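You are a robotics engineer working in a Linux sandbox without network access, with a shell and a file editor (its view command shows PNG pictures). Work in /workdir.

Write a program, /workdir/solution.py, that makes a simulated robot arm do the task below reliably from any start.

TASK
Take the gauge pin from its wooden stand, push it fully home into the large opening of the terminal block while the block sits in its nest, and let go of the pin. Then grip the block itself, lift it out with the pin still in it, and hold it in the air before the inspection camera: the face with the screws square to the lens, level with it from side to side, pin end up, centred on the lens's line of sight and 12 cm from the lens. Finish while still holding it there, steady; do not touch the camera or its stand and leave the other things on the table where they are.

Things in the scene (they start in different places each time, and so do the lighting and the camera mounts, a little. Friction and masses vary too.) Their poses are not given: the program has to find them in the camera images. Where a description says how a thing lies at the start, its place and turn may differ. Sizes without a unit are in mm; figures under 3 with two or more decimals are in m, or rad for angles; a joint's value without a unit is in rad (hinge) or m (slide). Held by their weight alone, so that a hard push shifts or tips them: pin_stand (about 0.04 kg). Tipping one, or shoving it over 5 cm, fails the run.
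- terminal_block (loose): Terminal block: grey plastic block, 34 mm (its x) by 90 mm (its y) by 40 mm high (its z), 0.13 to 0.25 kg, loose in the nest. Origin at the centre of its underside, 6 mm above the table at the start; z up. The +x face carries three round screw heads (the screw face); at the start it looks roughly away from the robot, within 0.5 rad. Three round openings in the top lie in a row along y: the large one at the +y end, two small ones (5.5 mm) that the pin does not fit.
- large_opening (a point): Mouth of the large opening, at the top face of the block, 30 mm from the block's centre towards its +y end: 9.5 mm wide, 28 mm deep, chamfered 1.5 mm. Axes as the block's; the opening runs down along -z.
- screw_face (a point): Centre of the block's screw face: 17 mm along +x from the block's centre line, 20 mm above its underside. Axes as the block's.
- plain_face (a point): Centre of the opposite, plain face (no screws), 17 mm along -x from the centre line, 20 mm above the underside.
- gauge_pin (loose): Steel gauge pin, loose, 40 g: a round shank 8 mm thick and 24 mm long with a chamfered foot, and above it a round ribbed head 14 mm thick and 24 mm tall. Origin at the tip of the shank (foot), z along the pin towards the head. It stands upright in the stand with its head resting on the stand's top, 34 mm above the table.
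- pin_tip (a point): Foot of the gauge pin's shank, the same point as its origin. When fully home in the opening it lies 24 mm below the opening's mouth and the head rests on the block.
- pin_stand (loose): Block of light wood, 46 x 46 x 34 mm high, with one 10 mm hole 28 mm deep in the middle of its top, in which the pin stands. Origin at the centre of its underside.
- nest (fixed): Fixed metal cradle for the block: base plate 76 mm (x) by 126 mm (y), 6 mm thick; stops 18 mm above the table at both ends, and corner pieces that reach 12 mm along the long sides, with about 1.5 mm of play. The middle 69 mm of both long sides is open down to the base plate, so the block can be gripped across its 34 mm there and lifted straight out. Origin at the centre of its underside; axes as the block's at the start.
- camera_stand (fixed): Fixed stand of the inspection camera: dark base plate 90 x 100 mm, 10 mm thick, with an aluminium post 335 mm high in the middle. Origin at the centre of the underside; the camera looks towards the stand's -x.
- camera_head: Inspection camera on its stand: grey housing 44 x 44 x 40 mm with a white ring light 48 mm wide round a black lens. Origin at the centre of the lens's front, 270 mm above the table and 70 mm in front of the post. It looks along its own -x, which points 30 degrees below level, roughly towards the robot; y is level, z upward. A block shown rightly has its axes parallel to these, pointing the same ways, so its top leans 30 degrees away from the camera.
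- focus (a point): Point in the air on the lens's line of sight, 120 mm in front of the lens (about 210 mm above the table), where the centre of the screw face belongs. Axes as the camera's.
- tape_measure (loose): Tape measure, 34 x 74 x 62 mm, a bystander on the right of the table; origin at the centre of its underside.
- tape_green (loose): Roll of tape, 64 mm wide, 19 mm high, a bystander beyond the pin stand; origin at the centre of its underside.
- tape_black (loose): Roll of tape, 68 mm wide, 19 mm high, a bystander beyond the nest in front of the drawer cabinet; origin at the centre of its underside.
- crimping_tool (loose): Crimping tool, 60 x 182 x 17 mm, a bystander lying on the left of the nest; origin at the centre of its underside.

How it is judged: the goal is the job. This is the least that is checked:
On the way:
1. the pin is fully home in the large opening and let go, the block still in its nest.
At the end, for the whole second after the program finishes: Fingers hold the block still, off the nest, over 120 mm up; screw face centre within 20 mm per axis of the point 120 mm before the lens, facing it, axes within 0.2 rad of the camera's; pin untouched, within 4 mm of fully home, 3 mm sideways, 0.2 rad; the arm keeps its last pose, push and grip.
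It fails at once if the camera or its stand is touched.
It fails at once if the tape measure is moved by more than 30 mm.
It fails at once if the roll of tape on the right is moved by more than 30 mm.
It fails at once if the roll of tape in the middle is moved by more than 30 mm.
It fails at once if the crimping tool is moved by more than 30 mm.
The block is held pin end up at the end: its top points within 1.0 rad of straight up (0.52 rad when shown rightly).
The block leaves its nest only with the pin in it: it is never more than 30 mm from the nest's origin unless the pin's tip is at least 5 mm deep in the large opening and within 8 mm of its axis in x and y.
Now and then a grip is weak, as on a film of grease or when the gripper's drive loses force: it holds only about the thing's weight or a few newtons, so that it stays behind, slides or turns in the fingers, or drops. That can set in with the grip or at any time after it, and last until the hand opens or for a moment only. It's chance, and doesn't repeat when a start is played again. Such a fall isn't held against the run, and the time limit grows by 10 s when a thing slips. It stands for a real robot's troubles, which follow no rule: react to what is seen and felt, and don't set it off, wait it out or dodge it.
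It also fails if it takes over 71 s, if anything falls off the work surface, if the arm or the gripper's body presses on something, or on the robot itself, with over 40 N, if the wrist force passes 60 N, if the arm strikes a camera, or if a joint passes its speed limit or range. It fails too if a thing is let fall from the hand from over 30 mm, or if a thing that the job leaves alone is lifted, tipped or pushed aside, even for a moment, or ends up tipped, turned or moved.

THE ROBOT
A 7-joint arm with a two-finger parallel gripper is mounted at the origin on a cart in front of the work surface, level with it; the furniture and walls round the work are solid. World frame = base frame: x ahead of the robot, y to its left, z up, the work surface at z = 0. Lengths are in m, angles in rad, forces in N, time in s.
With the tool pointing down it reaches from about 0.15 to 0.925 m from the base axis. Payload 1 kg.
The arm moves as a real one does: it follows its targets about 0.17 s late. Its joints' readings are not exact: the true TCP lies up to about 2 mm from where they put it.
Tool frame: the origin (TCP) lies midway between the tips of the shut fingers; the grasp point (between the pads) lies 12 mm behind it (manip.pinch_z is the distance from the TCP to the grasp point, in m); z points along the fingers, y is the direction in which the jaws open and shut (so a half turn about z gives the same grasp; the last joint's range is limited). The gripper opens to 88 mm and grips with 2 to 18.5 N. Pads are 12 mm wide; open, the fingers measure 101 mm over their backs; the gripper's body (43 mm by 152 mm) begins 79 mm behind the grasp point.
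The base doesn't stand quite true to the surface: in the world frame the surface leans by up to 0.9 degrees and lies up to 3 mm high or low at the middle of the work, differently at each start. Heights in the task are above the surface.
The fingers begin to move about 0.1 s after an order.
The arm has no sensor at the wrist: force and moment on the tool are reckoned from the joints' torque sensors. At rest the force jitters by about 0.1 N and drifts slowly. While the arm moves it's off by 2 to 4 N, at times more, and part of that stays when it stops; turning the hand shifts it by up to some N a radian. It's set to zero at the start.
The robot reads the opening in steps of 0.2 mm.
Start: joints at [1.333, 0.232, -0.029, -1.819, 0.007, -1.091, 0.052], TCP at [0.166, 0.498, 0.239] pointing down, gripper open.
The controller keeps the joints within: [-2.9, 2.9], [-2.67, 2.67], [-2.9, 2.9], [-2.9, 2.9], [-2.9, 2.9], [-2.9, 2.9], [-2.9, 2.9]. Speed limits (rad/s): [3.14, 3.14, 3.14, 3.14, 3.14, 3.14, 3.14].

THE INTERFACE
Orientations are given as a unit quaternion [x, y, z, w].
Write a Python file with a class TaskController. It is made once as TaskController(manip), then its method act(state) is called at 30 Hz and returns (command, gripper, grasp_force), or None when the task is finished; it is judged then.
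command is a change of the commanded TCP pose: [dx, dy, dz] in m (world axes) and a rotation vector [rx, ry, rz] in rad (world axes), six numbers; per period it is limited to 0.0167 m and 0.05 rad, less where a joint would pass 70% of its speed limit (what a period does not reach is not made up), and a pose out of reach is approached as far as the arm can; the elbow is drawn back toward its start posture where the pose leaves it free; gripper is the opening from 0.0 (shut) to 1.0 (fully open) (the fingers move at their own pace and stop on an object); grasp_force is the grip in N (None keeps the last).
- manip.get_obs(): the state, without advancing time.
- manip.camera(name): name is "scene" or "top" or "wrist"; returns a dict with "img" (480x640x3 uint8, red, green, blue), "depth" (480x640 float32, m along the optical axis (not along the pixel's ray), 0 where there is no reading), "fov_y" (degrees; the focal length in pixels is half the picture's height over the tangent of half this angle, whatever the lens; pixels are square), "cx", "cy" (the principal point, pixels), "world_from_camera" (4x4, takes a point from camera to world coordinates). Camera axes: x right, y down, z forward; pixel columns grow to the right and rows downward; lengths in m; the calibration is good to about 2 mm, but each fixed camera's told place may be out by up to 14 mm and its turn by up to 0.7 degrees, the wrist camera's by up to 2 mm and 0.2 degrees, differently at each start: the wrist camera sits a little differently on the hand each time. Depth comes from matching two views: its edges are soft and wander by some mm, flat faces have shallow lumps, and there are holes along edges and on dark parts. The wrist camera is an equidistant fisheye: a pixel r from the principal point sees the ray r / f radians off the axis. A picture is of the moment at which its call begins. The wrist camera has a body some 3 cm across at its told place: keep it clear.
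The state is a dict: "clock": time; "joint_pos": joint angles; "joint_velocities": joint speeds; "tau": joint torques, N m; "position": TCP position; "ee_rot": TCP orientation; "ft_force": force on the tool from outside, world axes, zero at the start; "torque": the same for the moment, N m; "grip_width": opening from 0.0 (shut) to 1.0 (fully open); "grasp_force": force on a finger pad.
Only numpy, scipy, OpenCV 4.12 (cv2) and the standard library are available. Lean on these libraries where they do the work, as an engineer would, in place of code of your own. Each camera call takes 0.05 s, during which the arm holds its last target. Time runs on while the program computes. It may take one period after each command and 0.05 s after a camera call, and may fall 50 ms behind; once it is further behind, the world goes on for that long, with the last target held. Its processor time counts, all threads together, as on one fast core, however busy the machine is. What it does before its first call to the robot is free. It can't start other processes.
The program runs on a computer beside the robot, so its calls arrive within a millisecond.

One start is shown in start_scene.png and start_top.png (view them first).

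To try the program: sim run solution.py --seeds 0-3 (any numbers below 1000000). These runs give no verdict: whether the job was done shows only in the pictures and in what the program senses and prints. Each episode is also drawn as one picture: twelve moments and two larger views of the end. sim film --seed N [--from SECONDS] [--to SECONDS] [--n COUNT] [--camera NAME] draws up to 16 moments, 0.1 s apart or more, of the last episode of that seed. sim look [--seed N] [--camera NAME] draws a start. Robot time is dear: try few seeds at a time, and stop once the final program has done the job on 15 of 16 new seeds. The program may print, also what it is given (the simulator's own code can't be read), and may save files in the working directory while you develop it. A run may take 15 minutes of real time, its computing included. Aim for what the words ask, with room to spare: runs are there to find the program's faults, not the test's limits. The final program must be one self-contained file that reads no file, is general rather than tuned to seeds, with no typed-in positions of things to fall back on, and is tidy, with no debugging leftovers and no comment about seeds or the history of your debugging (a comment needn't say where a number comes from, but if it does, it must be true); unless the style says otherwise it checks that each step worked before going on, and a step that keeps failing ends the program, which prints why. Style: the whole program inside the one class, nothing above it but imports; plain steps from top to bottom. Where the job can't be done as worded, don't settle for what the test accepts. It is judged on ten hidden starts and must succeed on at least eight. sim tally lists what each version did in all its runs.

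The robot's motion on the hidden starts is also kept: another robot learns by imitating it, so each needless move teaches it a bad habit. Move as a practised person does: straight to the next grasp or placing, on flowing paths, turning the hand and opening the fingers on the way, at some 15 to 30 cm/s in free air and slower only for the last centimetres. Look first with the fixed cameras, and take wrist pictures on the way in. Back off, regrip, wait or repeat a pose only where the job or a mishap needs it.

View /workdir/start_scene.png

View /workdir/start_top.png

```bash
cd /workdir; ls -la; sim --help; sim run --help; sim look --help; sim film --help; nproc; python3 --version; python3 -c "import cv2,scipy,numpy;print(cv2.__version__,scipy.__version__,numpy.__version__)"; python3 -c "import matplotlib"
```

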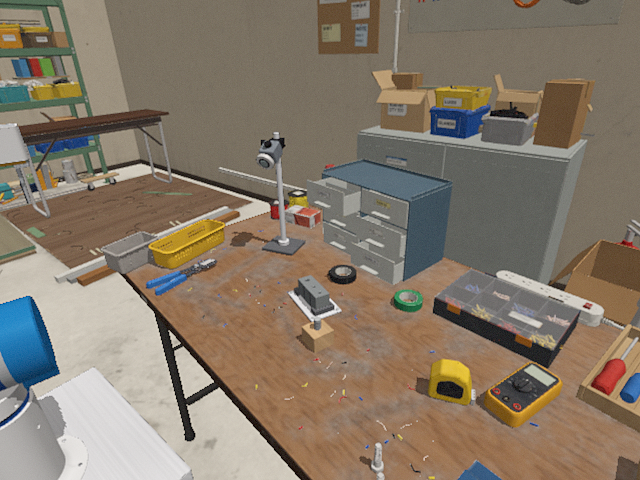

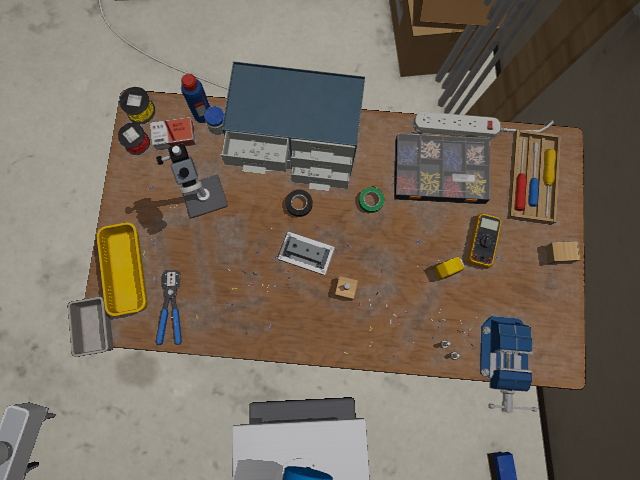

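```text
total 924
drwxr-xr-x  3 agent agent   4096 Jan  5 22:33 .
drwxr-xr-x 23 root  root    4096 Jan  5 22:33 ..
drwxr-xr-x  2 agent agent   4096 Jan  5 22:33 pics
-rw-r--r--  1 agent agent 540351 Jan  1  1970 start_scene.png
-rw-r--r--  1 agent agent 390545 Jan  1  1970 start_top.png
usage: sim [-h] {run,look,film,tally} ...

positional arguments:
  {run,look,film,tally}

options:
  -h, --help            show this help message and exit
usage: sim run [-h] [--seeds SEEDS] [--film] program

positional arguments:
  program

options:
  -h, --help     show this help message and exit
  --seeds SEEDS
  --film
usage: sim look [-h] [--seed SEED] [--camera CAMERA]

options:
  -h, --help       show this help message and exit
  --seed SEED
  --camera CAMERA
usage: sim film [-h] [--seed SEED] [--from START] [--to STOP] [--n N]
                [--camera CAMERA]

options:
  -h, --help       show this help message and exit
  --seed SEED
  --from START
  --to STOP
  --n N
  --camera CAMERA
4
Python 3.13.15
4.12.0 1.16.1 2.3.5
Traceback (most recent call last):
  File "<string>", line 1, in <module>
    import matplotlib
ModuleNotFoundError: No module named 'matplotlib'
```

```bash
cd /workdir; mkdir -p data; cat > probe0.py <<'E'
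import numpy as np, pickle, time, os
class TaskController:
    def __init__(s, manip):
        s.m=manip
    def act(s, st):
        d={n:s.m.camera(n) for n in ("scene","top","wrist")}
        d['st']=st
        k=len([f for f in os.listdir('/workdir/data') if f.startswith('s0_')])
        pickle.dump(d,open(f'/workdir/data/s0_{int(abs(d["top"]["world_from_camera"][0,3])*1e6)}.pkl','wb'))
        np.set_printoptions(precision=4,suppress=True)
        print(st, s.m.pinch_z, [a for a in dir(s.m) if a[0]!='_'])
        for n in ("scene","top","wrist"): print(n,{k:v for k,v in d[n].items() if k not in('img','depth')})
        return None
E
time sim run probe0.py --seeds 0-7; ls data pics
```

```text
seed 0: ran (1.45 s)
  peaks (forces smoothed over 0.04 s; joint_speed as a share of its limit): {'wrist_N': 0.01, 'joint_speed': 0.0}
  printed:
    {'clock': 0.0, 'joint_pos': array([ 1.3335,  0.2315, -0.0286, -1.8194,  0.0076, -1.0909,  0.0521]), 'joint_velocities': array([-0.0017, -0.0011, -0.0016, -0.    ,  0.001 ,  0.0028,  0.0004]), 'tau': array([ -0.0226, -13.3715,  -0.3884,   6.5877,  -0.2236,   0.0154,
             0.0111]), 'position': array([0.1654, 0.4982, 0.2385]), 'ee_rot': array([ 0.811 ,  0.5851, -0.0001, -0.    ]), 'ft_force': array([0., 0., 0.]), 'torque': array([-0.0025, -0.0016, -0.0037]), 'grasp_force': 0.0, 'grip_width': 0.9991375397185656} 0.0115 ['MotionError', 'camera', 'get_obs', 'pinch_z']
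    scene {'fov_y': 63.09244008388225, 'cx': 321.1243731379791, 'cy': 235.1045977400116, 'world_from_camera': array([[ 0.6628, -0.331 ,  0.6717, -0.0155],
           [-0.7476, -0.2417,  0.6186, -0.574 ],
           [-0.0425, -0.9121, -0.4077,  0.5176],
           [ 0.    ,  0.    ,  0.    ,  1.    ]])}
    top {'fov_y': 44.46446019829326, 'cx': 310.6605797797597, 'cy': 239.4473853917401, 'world_from_camera': array([[-0.0101, -0.979 ,  0.2037,  0.3058],
           [-0.9999,  0.0115,  0.0057, -0.0309],
           [-0.0079, -0.2036, -0.979 ,  1.4635],
           [ 0.    ,  0.    ,  0.    ,  1.    ]])}
    wrist {'fov_y': 65.70646984690485, 'cx': 319.0762309086304, 'cy': 242.3389071127262, 'world_from_camera': array([[ 0.9492, -0.3003, -0.0936,  0.1718],
           [-0.3146, -0.9059, -0.2836,  0.5796],
           [ 0.0004,  0.2987, -0.9544,  0.3867],
           [ 0.    ,  0.    ,  0.    ,  1.    ]])}
seed 1: ran (1.45 s)
  peaks (forces smoothed over 0.04 s; joint_speed as a share of its limit): {'wrist_N': 0.01, 'joint_speed': 0.0}
  printed:
    {'clock': 0.0, 'joint_pos': array([ 1.3335,  0.2322, -0.0286, -1.8194,  0.0076, -1.091 ,  0.0521]), 'joint_velocities': array([-0.0015,  0.    ,  0.0017,  0.0023,  0.001 ,  0.0013,  0.0009]), 'tau': array([ -0.1499, -10.8717,  -0.4284,   6.6475,  -0.2226,   0.0351,
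             0.0109]), 'position': array([0.1654, 0.4982, 0.2381]), 'ee_rot': array([ 0.8109,  0.5851, -0.0004,  0.0002]), 'ft_force': array([0., 0., 0.]), 'torque': array([ 0.0037, -0.0084,  0.0025]), 'grasp_force': 0.0, 'grip_width': 0.9991375397185656} 0.0115 ['MotionError', 'camera', 'get_obs', 'pinch_z']
    scene {'fov_y': 63.09244008388225, 'cx': 321.1243731379791, 'cy': 235.1045977400116, 'world_from_camera': array([[ 0.6684, -0.3196,  0.6717,  0.0104],
           [-0.7437, -0.2713,  0.611 , -0.5485],
           [-0.0131, -0.9079, -0.419 ,  0.5214],
           [ 0.    ,  0.    ,  0.    ,  1.    ]])}
    top {'fov_y': 44.46446019829326, 'cx': 310.6605797797597, 'cy': 239.4473853917401, 'world_from_camera': array([[-0.0187, -0.9855,  0.1684,  0.3133],
           [-0.9998,  0.0186, -0.0023, -0.0251],
           [-0.0009, -0.1684, -0.9857,  1.4528],
           [ 0.    ,  0.    ,  0.    ,  1.    ]])}
    wrist {'fov_y': 65.70646984690485, 'cx': 319.0762309086304, 'cy': 242.3389071127262, 'world_from_camera': array([[ 0.9492, -0.3002, -0.0938,  0.1718],
           [-0.3146, -0.9056, -0.2844,  0.5797],
           [ 0.0004,  0.2995, -0.9541,  0.3863],
           [ 0.    ,  0.    ,  0.    ,  1.    ]])}
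seed 2: ran (1.45 s)
  peaks (forces smoothed over 0.04 s; joint_speed as a share of its limit): {'wrist_N': 0.01, 'joint_speed': 0.0}
  printed:
    {'clock': 0.0, 'joint_pos': array([ 1.3335,  0.2322, -0.0286, -1.8203,  0.0076, -1.0907,  0.0521]), 'joint_velocities': array([ 0.001 ,  0.0006,  0.0008, -0.0015,  0.0008,  0.0006, -0.    ]), 'tau': array([  0.008 , -11.1358,  -0.3904,   5.7922,  -0.2177,   0.0113,
            -0.0019]), 'position': array([0.1653, 0.4978, 0.2378]), 'ee_rot': array([ 0.811 ,  0.5851, -0.0006,  0.0004]), 'ft_force': array([0., 0., 0.]), 'torque': array([ 0.0009,  0.0048, -0.0026]), 'grasp_force': 0.0, 'grip_width': 0.9991375397185656} 0.0115 ['MotionError', 'camera', 'get_obs', 'pinch_z']
    scene {'fov_y': 63.09244008388225, 'cx': 321.1243731379791, 'cy': 235.1045977400116, 'world_from_camera': array([[ 0.67  , -0.3097,  0.6747, -0.0243],
           [-0.7424, -0.2702,  0.6131, -0.5689],
           [-0.0075, -0.9116, -0.411 ,  0.5123],
           [ 0.    ,  0.    ,  0.    ,  1.    ]])}
    top {'fov_y': 44.46446019829326, 'cx': 310.6605797797597, 'cy': 239.4473853917401, 'world_from_camera': array([[-0.0257, -0.9783,  0.2055,  0.2846],
           [-0.9995,  0.0293,  0.0146, -0.0532],
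           [-0.0203, -0.205 , -0.9786,  1.4862],
           [ 0.    ,  0.    ,  0.    ,  1.    ]])}
    wrist {'fov_y': 65.70646984690485, 'cx': 319.0762309086304, 'cy': 242.3389071127262, 'world_from_camera': array([[ 0.9492, -0.3002, -0.0939,  0.1717],
           [-0.3146, -0.9055, -0.2849,  0.5794],
           [ 0.0005,  0.3   , -0.9539,  0.3859],
           [ 0.    ,  0.    ,  0.    ,  1.    ]])}
seed 3: ran (1.45 s)
  peaks (forces smoothed over 0.04 s; joint_speed as a share of its limit): {'wrist_N': 0.01, 'joint_speed': 0.0}
  printed:
    {'clock': 0.0, 'joint_pos': array([ 1.3335,  0.2315, -0.0286, -1.8203,  0.0076, -1.0909,  0.0521]), 'joint_velocities': array([ 0.0004,  0.0007, -0.0005, -0.0004,  0.0002, -0.0008,  0.0001]), 'tau': array([  0.1587, -13.3542,  -0.2917,   5.7943,  -0.2072,   0.0217,
             0.0134]), 'position': array([0.1653, 0.4978, 0.2381]), 'ee_rot': array([ 0.811 ,  0.5851, -0.0004,  0.0003]), 'ft_force': array([0., 0., 0.]), 'torque': array([-0.0024, -0.0034, -0.0052]), 'grasp_force': 0.0, 'grip_width': 0.9991375397185656} 0.0115 ['MotionError', 'camera', 'get_obs', 'pinch_z']
    scene {'fov_y': 63.09244008388225, 'cx': 321.1243731379791, 'cy': 235.1045977400116, 'world_from_camera': array([[ 0.6954, -0.2657,  0.6677, -0.0184],
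           [-0.7178, -0.3013,  0.6277, -0.5522],
           [ 0.0344, -0.9158, -0.4002,  0.5116],
           [ 0.    ,  0.    ,  0.    ,  1.    ]])}
    top {'fov_y': 44.46446019829326, 'cx': 310.6605797797597, 'cy': 239.4473853917401, 'world_from_camera': array([[-0.0119, -0.9793,  0.2019,  0.2809],
           [-0.9999,  0.0127,  0.0026, -0.044 ],
           [-0.0052, -0.2018, -0.9794,  1.4745],
           [ 0.    ,  0.    ,  0.    ,  1.    ]])}
    wrist {'fov_y': 65.70646984690485, 'cx': 319.0762309086304, 'cy': 242.3389071127262, 'world_from_camera': array([[ 0.9492, -0.3003, -0.0938,  0.1717],
           [-0.3146, -0.9056, -0.2844,  0.5793],
           [ 0.0004,  0.2995, -0.9541,  0.3863],
           [ 0.    ,  0.    ,  0.    ,  1.    ]])}
seed 4: ran (1.45 s)
  peaks (forces smoothed over 0.04 s; joint_speed as a share of its limit): {'wrist_N': 0.01, 'joint_speed': 0.0}
  printed:
    {'clock': 0.0, 'joint_pos': array([ 1.3335,  0.2322, -0.0286, -1.8194,  0.0076, -1.091 ,  0.0521]), 'joint_velocities': array([-0.0005, -0.0009, -0.0007,  0.0002,  0.0007,  0.0004,  0.0001]), 'tau': array([ -0.1065, -10.8767,  -0.4172,   6.6388,  -0.2326,   0.0517,
            -0.0048]), 'position': array([0.1654, 0.4982, 0.2381]), 'ee_rot': array([ 0.811 ,  0.5851, -0.0004,  0.0002]), 'ft_force': array([0., 0., 0.]), 'torque': array([ 0.0096, -0.0069,  0.0104]), 'grasp_force': 0.0, 'grip_width': 0.9991375397185656} 0.0115 ['MotionError', 'camera', 'get_obs', 'pinch_z']
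    scene {'fov_y': 63.09244008388225, 'cx': 321.1243731379791, 'cy': 235.1045977400116, 'world_from_camera': array([[ 0.6649, -0.3422,  0.6639, -0.0003],
           [-0.7469, -0.3022,  0.5923, -0.5402],
           [-0.002 , -0.8897, -0.4565,  0.5523],
           [ 0.    ,  0.    ,  0.    ,  1.    ]])}
    top {'fov_y': 44.46446019829326, 'cx': 310.6605797797597, 'cy': 239.4473853917401, 'world_from_camera': array([[-0.078 , -0.9773,  0.1971,  0.3118],
           [-0.9969,  0.0772, -0.0118, -0.0255],
           [-0.0037, -0.1974, -0.9803,  1.4481],
           [ 0.    ,  0.    ,  0.    ,  1.    ]])}
    wrist {'fov_y': 65.70646984690485, 'cx': 319.0762309086304, 'cy': 242.3389071127262, 'world_from_camera': array([[ 0.9492, -0.3003, -0.0938,  0.1718],
           [-0.3146, -0.9056, -0.2844,  0.5797],
           [ 0.0004,  0.2995, -0.9541,  0.3863],
           [ 0.    ,  0.    ,  0.    ,  1.    ]])}
seed 5: ran (1.45 s)
  peaks (forces smoothed over 0.04 s; joint_speed as a share of its limit): {'wrist_N': 0.01, 'joint_speed': 0.0}
  printed:
    {'clock': 0.0, 'joint_pos': array([ 1.3335,  0.2322, -0.0286, -1.8194,  0.0076, -1.0907,  0.0521]), 'joint_velocities': array([-0.0007, -0.0015,  0.0003, -0.    ,  0.0008, -0.0014, -0.0013]), 'tau': array([ -0.0172, -11.1834,  -0.4025,   6.5503,  -0.2286,   0.0073,
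             0.016 ]), 'position': array([0.1655, 0.4983, 0.2381]), 'ee_rot': array([ 0.811 ,  0.5851, -0.0003,  0.0001]), 'ft_force': array([0., 0., 0.]), 'torque': array([-0.0008,  0.0022,  0.0035]), 'grasp_force': 0.0, 'grip_width': 0.9991375397185656} 0.0115 ['MotionError', 'camera', 'get_obs', 'pinch_z']
    scene {'fov_y': 63.09244008388225, 'cx': 321.1243731379791, 'cy': 235.1045977400116, 'world_from_camera': array([[ 0.6565, -0.3024,  0.6911, -0.0048],
           [-0.754 , -0.2364,  0.6128, -0.5435],
           [-0.022 , -0.9234, -0.3832,  0.51  ],
           [ 0.    ,  0.    ,  0.    ,  1.    ]])}
    top {'fov_y': 44.46446019829326, 'cx': 310.6605797797597, 'cy': 239.4473853917401, 'world_from_camera': array([[-0.0421, -0.9763,  0.2123,  0.2764],
           [-0.999 ,  0.0446,  0.007 , -0.0496],
           [-0.0164, -0.2118, -0.9772,  1.4744],
           [ 0.    ,  0.    ,  0.    ,  1.    ]])}
    wrist {'fov_y': 65.70646984690485, 'cx': 319.0762309086304, 'cy': 242.3389071127262, 'world_from_camera': array([[ 0.9492, -0.3003, -0.0937,  0.1718],
           [-0.3146, -0.9057, -0.2841,  0.5797],
           [ 0.0004,  0.2991, -0.9542,  0.3863],
           [ 0.    ,  0.    ,  0.    ,  1.    ]])}
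seed 6: ran (1.45 s)
  peaks (forces smoothed over 0.04 s; joint_speed as a share of its limit): {'wrist_N': 0.01, 'joint_speed': 0.0}
  printed:
    {'clock': 0.0, 'joint_pos': array([ 1.3335,  0.2322, -0.0286, -1.8203,  0.0076, -1.091 ,  0.0521]), 'joint_velocities': array([ 0.    , -0.0008, -0.0005,  0.0003,  0.0005, -0.0003, -0.0001]), 'tau': array([ -0.1202, -10.9345,  -0.4339,   5.8356,  -0.242 ,   0.0318,
             0.0025]), 'position': array([0.1653, 0.4978, 0.2378]), 'ee_rot': array([ 0.811 ,  0.5851, -0.0008,  0.0005]), 'ft_force': array([0., 0., 0.]), 'torque': array([0.0042, 0.0015, 0.002 ]), 'grasp_force': 0.0, 'grip_width': 0.9991375397185656} 0.0115 ['MotionError', 'camera', 'get_obs', 'pinch_z']
    scene {'fov_y': 63.09244008388225, 'cx': 321.1243731379791, 'cy': 235.1045977400116, 'world_from_camera': array([[ 0.665 , -0.3331,  0.6684,  0.0098],
           [-0.7463, -0.2646,  0.6107, -0.5365],
           [-0.0265, -0.905 , -0.4246,  0.5505],
           [ 0.    ,  0.    ,  0.    ,  1.    ]])}
    top {'fov_y': 44.46446019829326, 'cx': 310.6605797797597, 'cy': 239.4473853917401, 'world_from_camera': array([[ 0.0267, -0.9818,  0.1878,  0.2961],
           [-0.9996, -0.0264,  0.004 , -0.0512],
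           [ 0.001 , -0.1879, -0.9822,  1.4872],
           [ 0.    ,  0.    ,  0.    ,  1.    ]])}
    wrist {'fov_y': 65.70646984690485, 'cx': 319.0762309086304, 'cy': 242.3389071127262, 'world_from_camera': array([[ 0.9492, -0.3002, -0.094 ,  0.1717],
           [-0.3146, -0.9054, -0.2852,  0.5794],
           [ 0.0005,  0.3003, -0.9538,  0.3859],
           [ 0.    ,  0.    ,  0.    ,  1.    ]])}
seed 7: ran (1.45 s)
  peaks (forces smoothed over 0.04 s; joint_speed as a share of its limit): {'wrist_N': 0.01, 'joint_speed': 0.0}
  printed:
    {'clock': 0.0, 'joint_pos': array([ 1.3335,  0.2322, -0.0286, -1.8194,  0.0076, -1.0907,  0.0521]), 'joint_velocities': array([-0.    ,  0.0002,  0.0014, -0.0009,  0.0007,  0.0007, -0.0008]), 'tau': array([  0.0795, -11.1972,  -0.377 ,   6.5756,  -0.2209,  -0.0015,
             0.012 ]), 'position': array([0.1655, 0.4983, 0.2381]), 'ee_rot': array([ 0.811 ,  0.5851, -0.0003,  0.0001]), 'ft_force': array([0., 0., 0.]), 'torque': array([-0.0052,  0.0035,  0.0094]), 'grasp_force': 0.0, 'grip_width': 0.9991375397185656} 0.0115 ['MotionError', 'camera', 'get_obs', 'pinch_z']
    scene {'fov_y': 63.09244008388225, 'cx': 321.1243731379791, 'cy': 235.1045977400116, 'world_from_camera': array([[ 0.6403, -0.2978,  0.708 , -0.0353],
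           [-0.7677, -0.2199,  0.6018, -0.5625],
           [-0.0235, -0.9289, -0.3695,  0.502 ],
           [ 0.    ,  0.    ,  0.    ,  1.    ]])}
    top {'fov_y': 44.46446019829326, 'cx': 310.6605797797597, 'cy': 239.4473853917401, 'world_from_camera': array([[-0.0121, -0.9793,  0.2023,  0.2844],
           [-0.9999,  0.0094, -0.0145, -0.0393],
           [ 0.0123, -0.2024, -0.9792,  1.4482],
           [ 0.    ,  0.    ,  0.    ,  1.    ]])}
    wrist {'fov_y': 65.70646984690485, 'cx': 319.0762309086304, 'cy': 242.3389071127262, 'world_from_camera': array([[ 0.9492, -0.3003, -0.0937,  0.1718],
           [-0.3146, -0.9057, -0.2841,  0.5797],
           [ 0.0004,  0.2991, -0.9542,  0.3863],
           [ 0.    ,  0.    ,  0.    ,  1.    ]])}
8 run
data:
s0_276425.pkl
s0_280852.pkl
s0_284378.pkl
s0_284613.pkl
s0_296129.pkl
s0_305750.pkl
s0_311812.pkl
s0_313275.pkl

pics:

real	0m10.678s
user	0m0.020s
sys	0m0.004s
```

```bash
cd /workdir; cat > u.py <<'E'
import numpy as np, cv2, pickle, glob
np.set_printoptions(precision=4,suppress=True,linewidth=150)
ids={0:305750,1:313275,2:284613,3:280852,4:311812,5:276425,6:296129,7:284378}
def load(s): return pickle.load(open(f'data/s0_{ids[s]}.pkl','rb'))
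def cloud(c,fish=False):
    f=240/np.tan(np.radians(c['fov_y'])/2)
    u,v=np.meshgrid(np.arange(640),np.arange(480))
    x=(u-c['cx'])/f;y=(v-c['cy'])/f
    if fish:
        r=np.hypot(x,y)+1e-9;k=np.tan(r)/r;x=x*k;y=y*k
    d=c['depth'];P=np.stack([x*d,y*d,d],-1)
    T=c['world_from_camera']
    return P@T[:3,:3].T+T[:3,3]
def hmap(z,lo,hi,valid):
    h=cv2.applyColorMap((np.clip((z-lo)/(hi-lo),0,1)*255).astype(np.uint8),cv2.COLORMAP_TURBO);h[~valid]=0;return h
E
cat > v.py <<'E'
from u import *
ims=[load(s)['top']['img'][60:400,60:460,::-1] for s in range(8)]
cv2.imwrite('a.png',np.vstack([np.hstack(ims[:4]),np.hstack(ims[4:])]))
d=load(0);rows=[]
for n,sl in (('top',np.s_[120:330,140:420]),('scene',np.s_[120:360,190:470])):
    c=d[n];P=cloud(c)
    r=np.hstack([c['img'][sl][...,::-1],hmap(P[...,2],-.02,.08,c['depth']>0)[sl],hmap(P[...,2],0,.35,c['depth']>0)[sl]])
    rows.append(cv2.resize(r,None,fx=2.3,fy=2.3,interpolation=cv2.INTER_NEAREST))
cv2.imwrite('b.png',np.vstack(rows))
E
python3 v.py; sim look --seed 0 --camera wrist; ls pics
```

View /workdir/a.png

View /workdir/b.png

```text
picture: /workdir/pics/look_1.png
look_1.png
```

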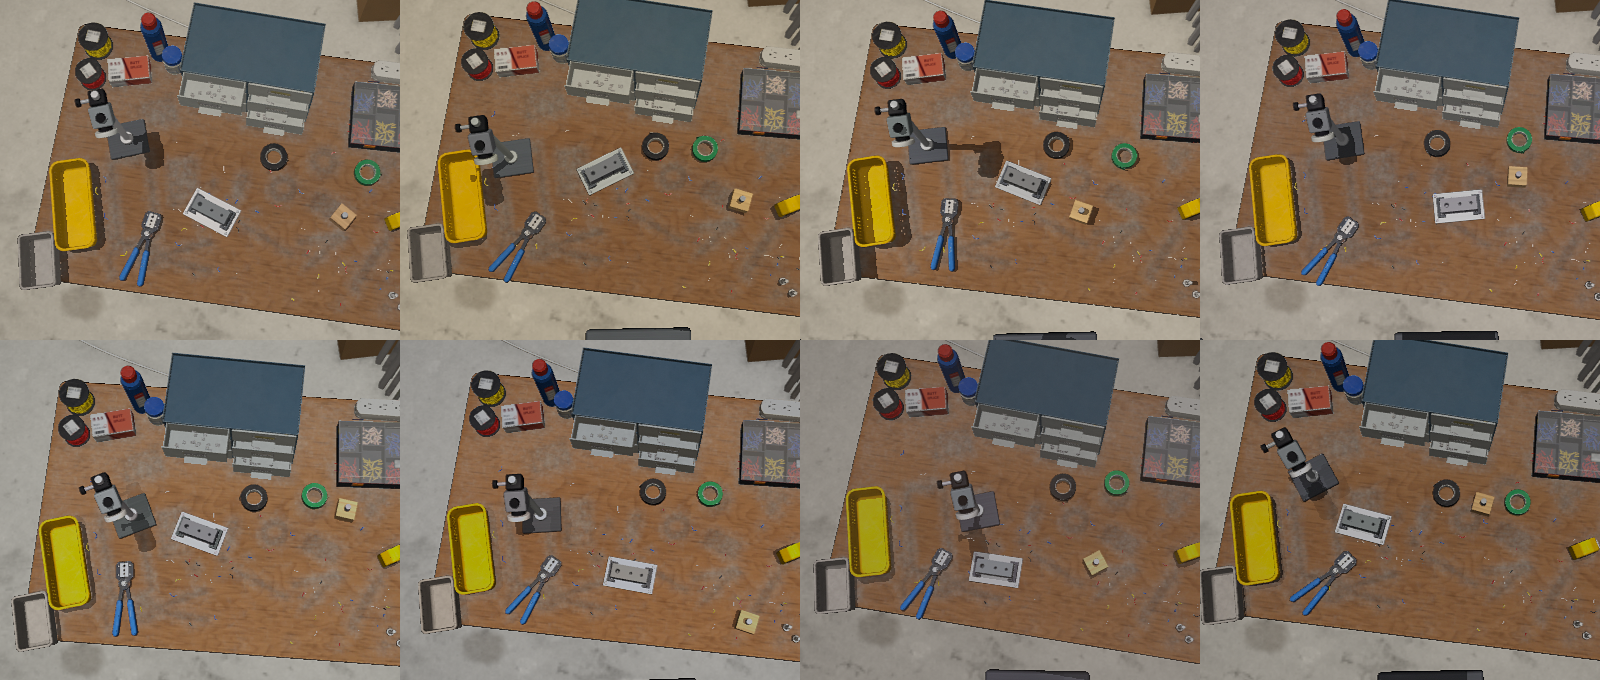

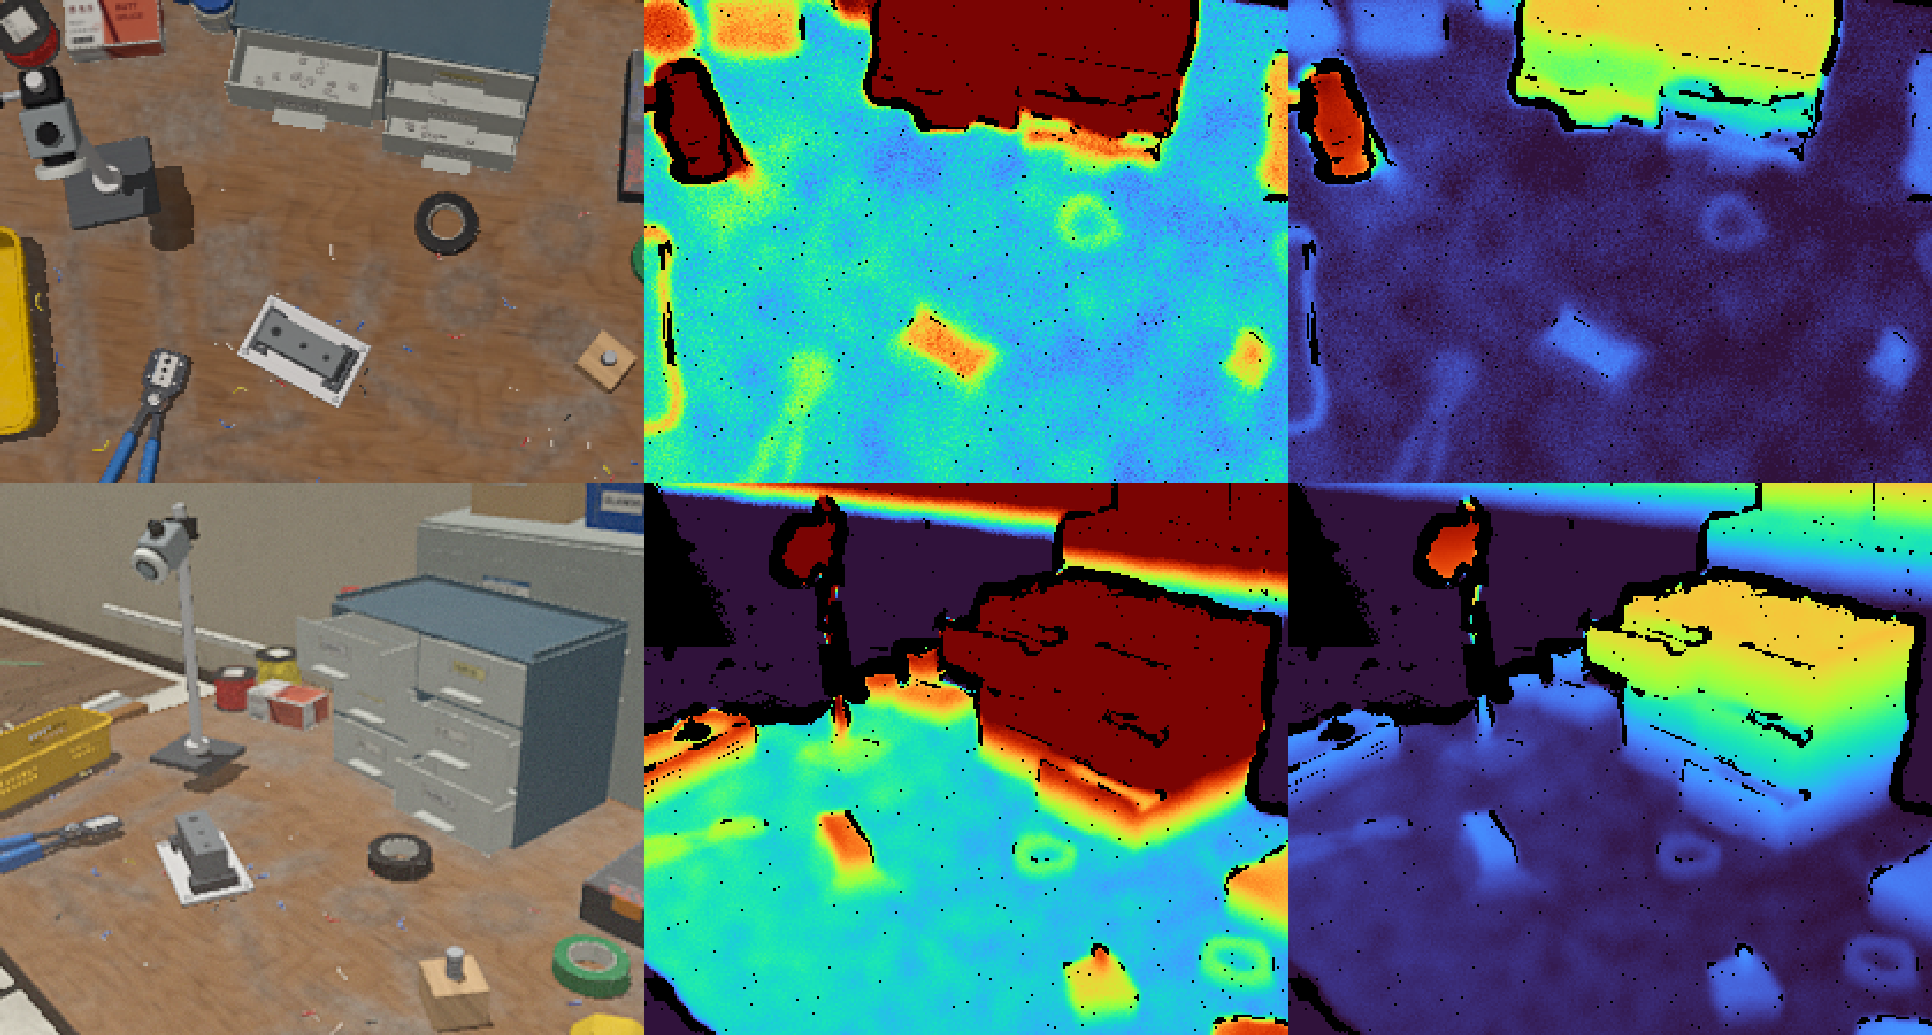

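View /workdir/pics/look_1.png

```bash
cd /workdir; cat > v.py <<'E'
from u import *
from scipy.spatial.transform import Rotation as R
from scipy import ndimage as ni
for s in range(8):
    d=load(s);st=d['st']
    T=np.eye(4);T[:3,:3]=R.from_quat(st['ee_rot']).as_matrix();T[:3,3]=st['position']
    if s<2: print(T,np.linalg.inv(T)@d['wrist']['world_from_camera'])
    c=d['top'];P=cloud(c)
    m=(c['depth']>0)&(P[...,0]>.3)&(P[...,0]<.8)&(abs(P[...,1])<.5)&(abs(P[...,2])<.04)
    Q=P[m]
    for i in range(5):
        A=np.c_[Q[:,:2],np.ones(len(Q))];k=np.linalg.lstsq(A,Q[:,2],rcond=None)[0];r=Q[:,2]-A@k;Q=Q[abs(r)<2.2*r.std()]
    h=P[...,2]-P[...,:2]@k[:2]-k[2]
    print(s,k,r.std())
    l,n=ni.label((h>.025)&(c['depth']>0))
    for i in range(1,n+1):
        q=P[l==i]
        if 60<len(q)<2000 and .25<q[:,0].mean()<.85 and abs(q[:,1].mean())<.5:
            rc=cv2.minAreaRect(q[:,:2].astype(np.float32))
            print('   ',len(q),q.mean(0),np.array(rc[1]),np.percentile(h[l==i],[50,90]))
rows=[]
for s in range(8):
    d=load(s);o=[]
    for n in('top','scene'):
        c=d[n];P=cloud(c);m=(P[...,2]>.26)&(P[...,2]<.37)&(P[...,0]>.4)&(P[...,0]<.85)&(P[...,1]>0)&(P[...,1]<.5)&(c['depth']>0)
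        v,u=np.median(np.argwhere(m),0).astype(int)
        o.append(cv2.resize(c['img'][v-35:v+(65 if n=='top' else 125),u-35:u+65,::-1],None,fx=4,fy=4,interpolation=cv2.INTER_CUBIC))
    rows.append(np.vstack(o))
cv2.imwrite('a.png',np.hstack(rows[3:]))
E
python3 v.py
```

View /workdir/a.png

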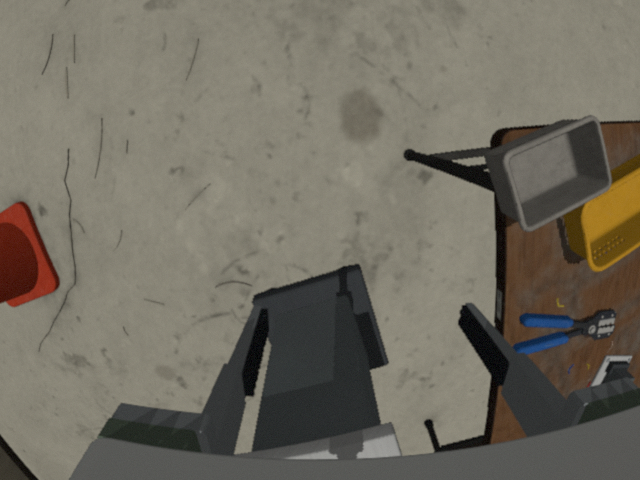

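```text
[[ 0.3153  0.949  -0.0002  0.1654]
 [ 0.949  -0.3153 -0.0001  0.4982]
 [-0.0001 -0.0002 -1.      0.2385]
 [ 0.      0.      0.      1.    ]] [[ 0.0008 -0.9544 -0.2985  0.0792]
 [ 1.      0.0006  0.0007 -0.0197]
 [-0.0005 -0.2985  0.9544 -0.1483]
 [ 0.      0.      0.      1.    ]]
0 [-0.0012  0.0118  0.0087] 0.004328267088638595
    1481 [0.7779 0.3362 0.1887] [0.3127 0.1075] [0.2112 0.3148]
    143 [0.7163 0.2933 0.0781] [0.0456 0.0398] [0.0463 0.1387]
    1051 [0.5238 0.4499 0.0503] [0.0989 0.3046] [0.0366 0.0459]
    991 [ 0.5688 -0.4855  0.0333] [0.0609 0.1281] [0.0306 0.0356]
    570 [0.5252 0.0743 0.047 ] [0.092  0.0435] [0.039  0.0453]
    257 [ 0.5097 -0.2461  0.0396] [0.0383 0.0493] [0.0338 0.0428]
    371 [ 0.4961 -0.3845  0.049 ] [0.0446 0.064 ] [0.0467 0.0592]
    128 [0.466  0.3706 0.0422] [0.0355 0.0769] [0.0292 0.0342]
[[ 0.3153  0.949  -0.0004  0.1654]
 [ 0.949  -0.3153 -0.0009  0.4982]
 [-0.001  -0.0001 -1.      0.2381]
 [ 0.      0.      0.      1.    ]] [[ 0.0008 -0.9544 -0.2985  0.0792]
 [ 1.      0.0006  0.0007 -0.0197]
 [-0.0005 -0.2985  0.9544 -0.1482]
 [ 0.      0.      0.      1.    ]]
1 [-0.0128  0.0096  0.0027] 0.004474302484095531
    774 [0.5997 0.3153 0.2916] [0.1694 0.0488] [0.3057 0.3174]
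    129 [0.6282 0.3205 0.0778] [0.0411 0.0183] [0.0597 0.1577]
    1145 [0.4945 0.4672 0.0391] [0.3095 0.1249] [0.0379 0.0483]
    629 [0.5852 0.0852 0.0351] [0.0491 0.1049] [0.0405 0.0468]
    626 [ 0.5458 -0.4634  0.0204] [0.0541 0.1098] [0.0287 0.0331]
    288 [ 0.4981 -0.245   0.0284] [0.0449 0.049 ] [0.0336 0.0423]
    375 [ 0.484  -0.3623  0.0428] [0.0404 0.0665] [0.0513 0.063 ]
    84 [0.4525 0.3819 0.0311] [0.0135 0.0678] [0.0302 0.0342]
2 [0.0068 0.0157 0.0042] 0.004250427547585379
    648 [0.6682 0.2835 0.3134] [0.1724 0.0534] [0.3097 0.3192]
    137 [0.6931 0.2874 0.0828] [0.0238 0.0288] [0.0551 0.1337]
    967 [0.5552 0.4527 0.0515] [0.1008 0.2433] [0.0366 0.045 ]
    680 [ 0.5698 -0.476   0.03  ] [0.0546 0.1225] [0.0289 0.0336]
    528 [0.5884 0.039  0.0464] [0.1009 0.0428] [0.0384 0.0449]
    308 [ 0.5067 -0.3794  0.0478] [0.0359 0.063 ] [0.047  0.0599]
    229 [ 0.5006 -0.1065  0.04  ] [0.0393 0.0454] [0.0331 0.0424]
    153 [0.3909 0.4545 0.0503] [0.0676 0.0182] [0.0368 0.0441]
3 [ 0.0133 -0.0026  0.0048] 0.004033101070427981
    948 [0.6613 0.2345 0.2624] [0.1044 0.0729] [0.2945 0.317 ]
    1121 [0.4985 0.4367 0.0473] [0.0885 0.3037] [0.037  0.0461]
    754 [ 0.5677 -0.4968  0.0438] [0.0555 0.1218] [0.0299 0.0349]
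    67 [0.595  0.3726 0.0401] [0.0458 0.016 ] [0.0281 0.0309]
    217 [ 0.5809 -0.2067  0.0461] [0.0399 0.0452] [0.032  0.0405]
    589 [ 0.5124 -0.0592  0.0506] [0.0443 0.1003] [0.0399 0.047 ]
    176 [0.4736 0.3514 0.0406] [0.034  0.1092] [0.0301 0.0353]
    263 [ 0.4905 -0.3934  0.0563] [0.0312 0.0592] [0.0448 0.0563]
4 [-0.0117 -0.0004  0.007 ] 0.003986817427375474
    825 [0.6112 0.2434 0.2919] [0.1309 0.0466] [0.2995 0.3152]
    239 [ 0.6025 -0.2806  0.034 ] [0.0373 0.0492] [0.0329 0.0433]
    79 [0.6371 0.2524 0.066 ] [0.0236 0.0397] [0.0511 0.132 ]
    734 [ 0.5467 -0.4748  0.0305] [0.0565 0.1215] [0.0294 0.034 ]
    1468 [0.5033 0.4385 0.0372] [0.2949 0.1452] [0.0365 0.0453]
    556 [0.5776 0.0874 0.0403] [0.0988 0.0399] [0.0413 0.0485]
    408 [ 0.4794 -0.3761  0.048 ] [0.0413 0.072 ] [0.0469 0.0608]
5 [-0.0032  0.0147 -0.0058] 0.00466276896458624
    909 [0.5952 0.2374 0.2524] [0.134  0.0696] [0.2962 0.3176]
    852 [ 0.5656 -0.4857  0.0169] [0.0622 0.1275] [0.0315 0.0367]
    1243 [0.5195 0.4481 0.0365] [0.099  0.3015] [0.0374 0.0474]
    236 [0.4968 0.3679 0.0282] [0.0414 0.1647] [0.0301 0.034 ]
    339 [ 0.4916 -0.3831  0.0345] [0.0413 0.0663] [0.0493 0.061 ]
    565 [0.4589 0.0275 0.0319] [0.1007 0.0437] [0.0398 0.0462]
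    284 [ 0.3275 -0.2631  0.0231] [0.0414 0.0492] [0.0328 0.0423]
6 [-0.0066 -0.0035  0.0044] 0.004136874377206908
    626 [0.567  0.1395 0.3066] [0.0728 0.0574] [0.3122 0.32  ]
    1443 [0.4883 0.4548 0.0362] [0.1346 0.3335] [0.0366 0.0452]
    812 [ 0.5677 -0.4926  0.0329] [0.0551 0.1289] [0.0301 0.0351]
    76 [0.468  0.3552 0.0296] [0.0701 0.0114] [0.0293 0.0335]
    392 [ 0.4949 -0.386   0.0503] [0.0408 0.0724] [0.0508 0.0605]
    234 [ 0.465  -0.1552  0.038 ] [0.0383 0.0448] [0.0349 0.0461]
    594 [0.4482 0.0922 0.0394] [0.1024 0.0418] [0.039  0.0457]
7 [ 0.019   0.0142 -0.0029] 0.004018391899281057
    774 [0.665 0.271 0.305] [0.2298 0.0437] [0.3061 0.3171]
    1413 [0.5226 0.4414 0.0505] [0.1131 0.3145] [0.0368 0.0474]
    175 [ 0.6188 -0.1382  0.042 ] [0.0371 0.036 ] [0.0338 0.0457]
    832 [ 0.5689 -0.4829  0.0319] [0.0585 0.1299] [0.0303 0.0362]
    607 [0.5677 0.1506 0.0478] [0.1061 0.0429] [0.0388 0.0446]
    343 [ 0.5025 -0.382   0.0507] [0.0386 0.0687] [0.0513 0.0628]
```

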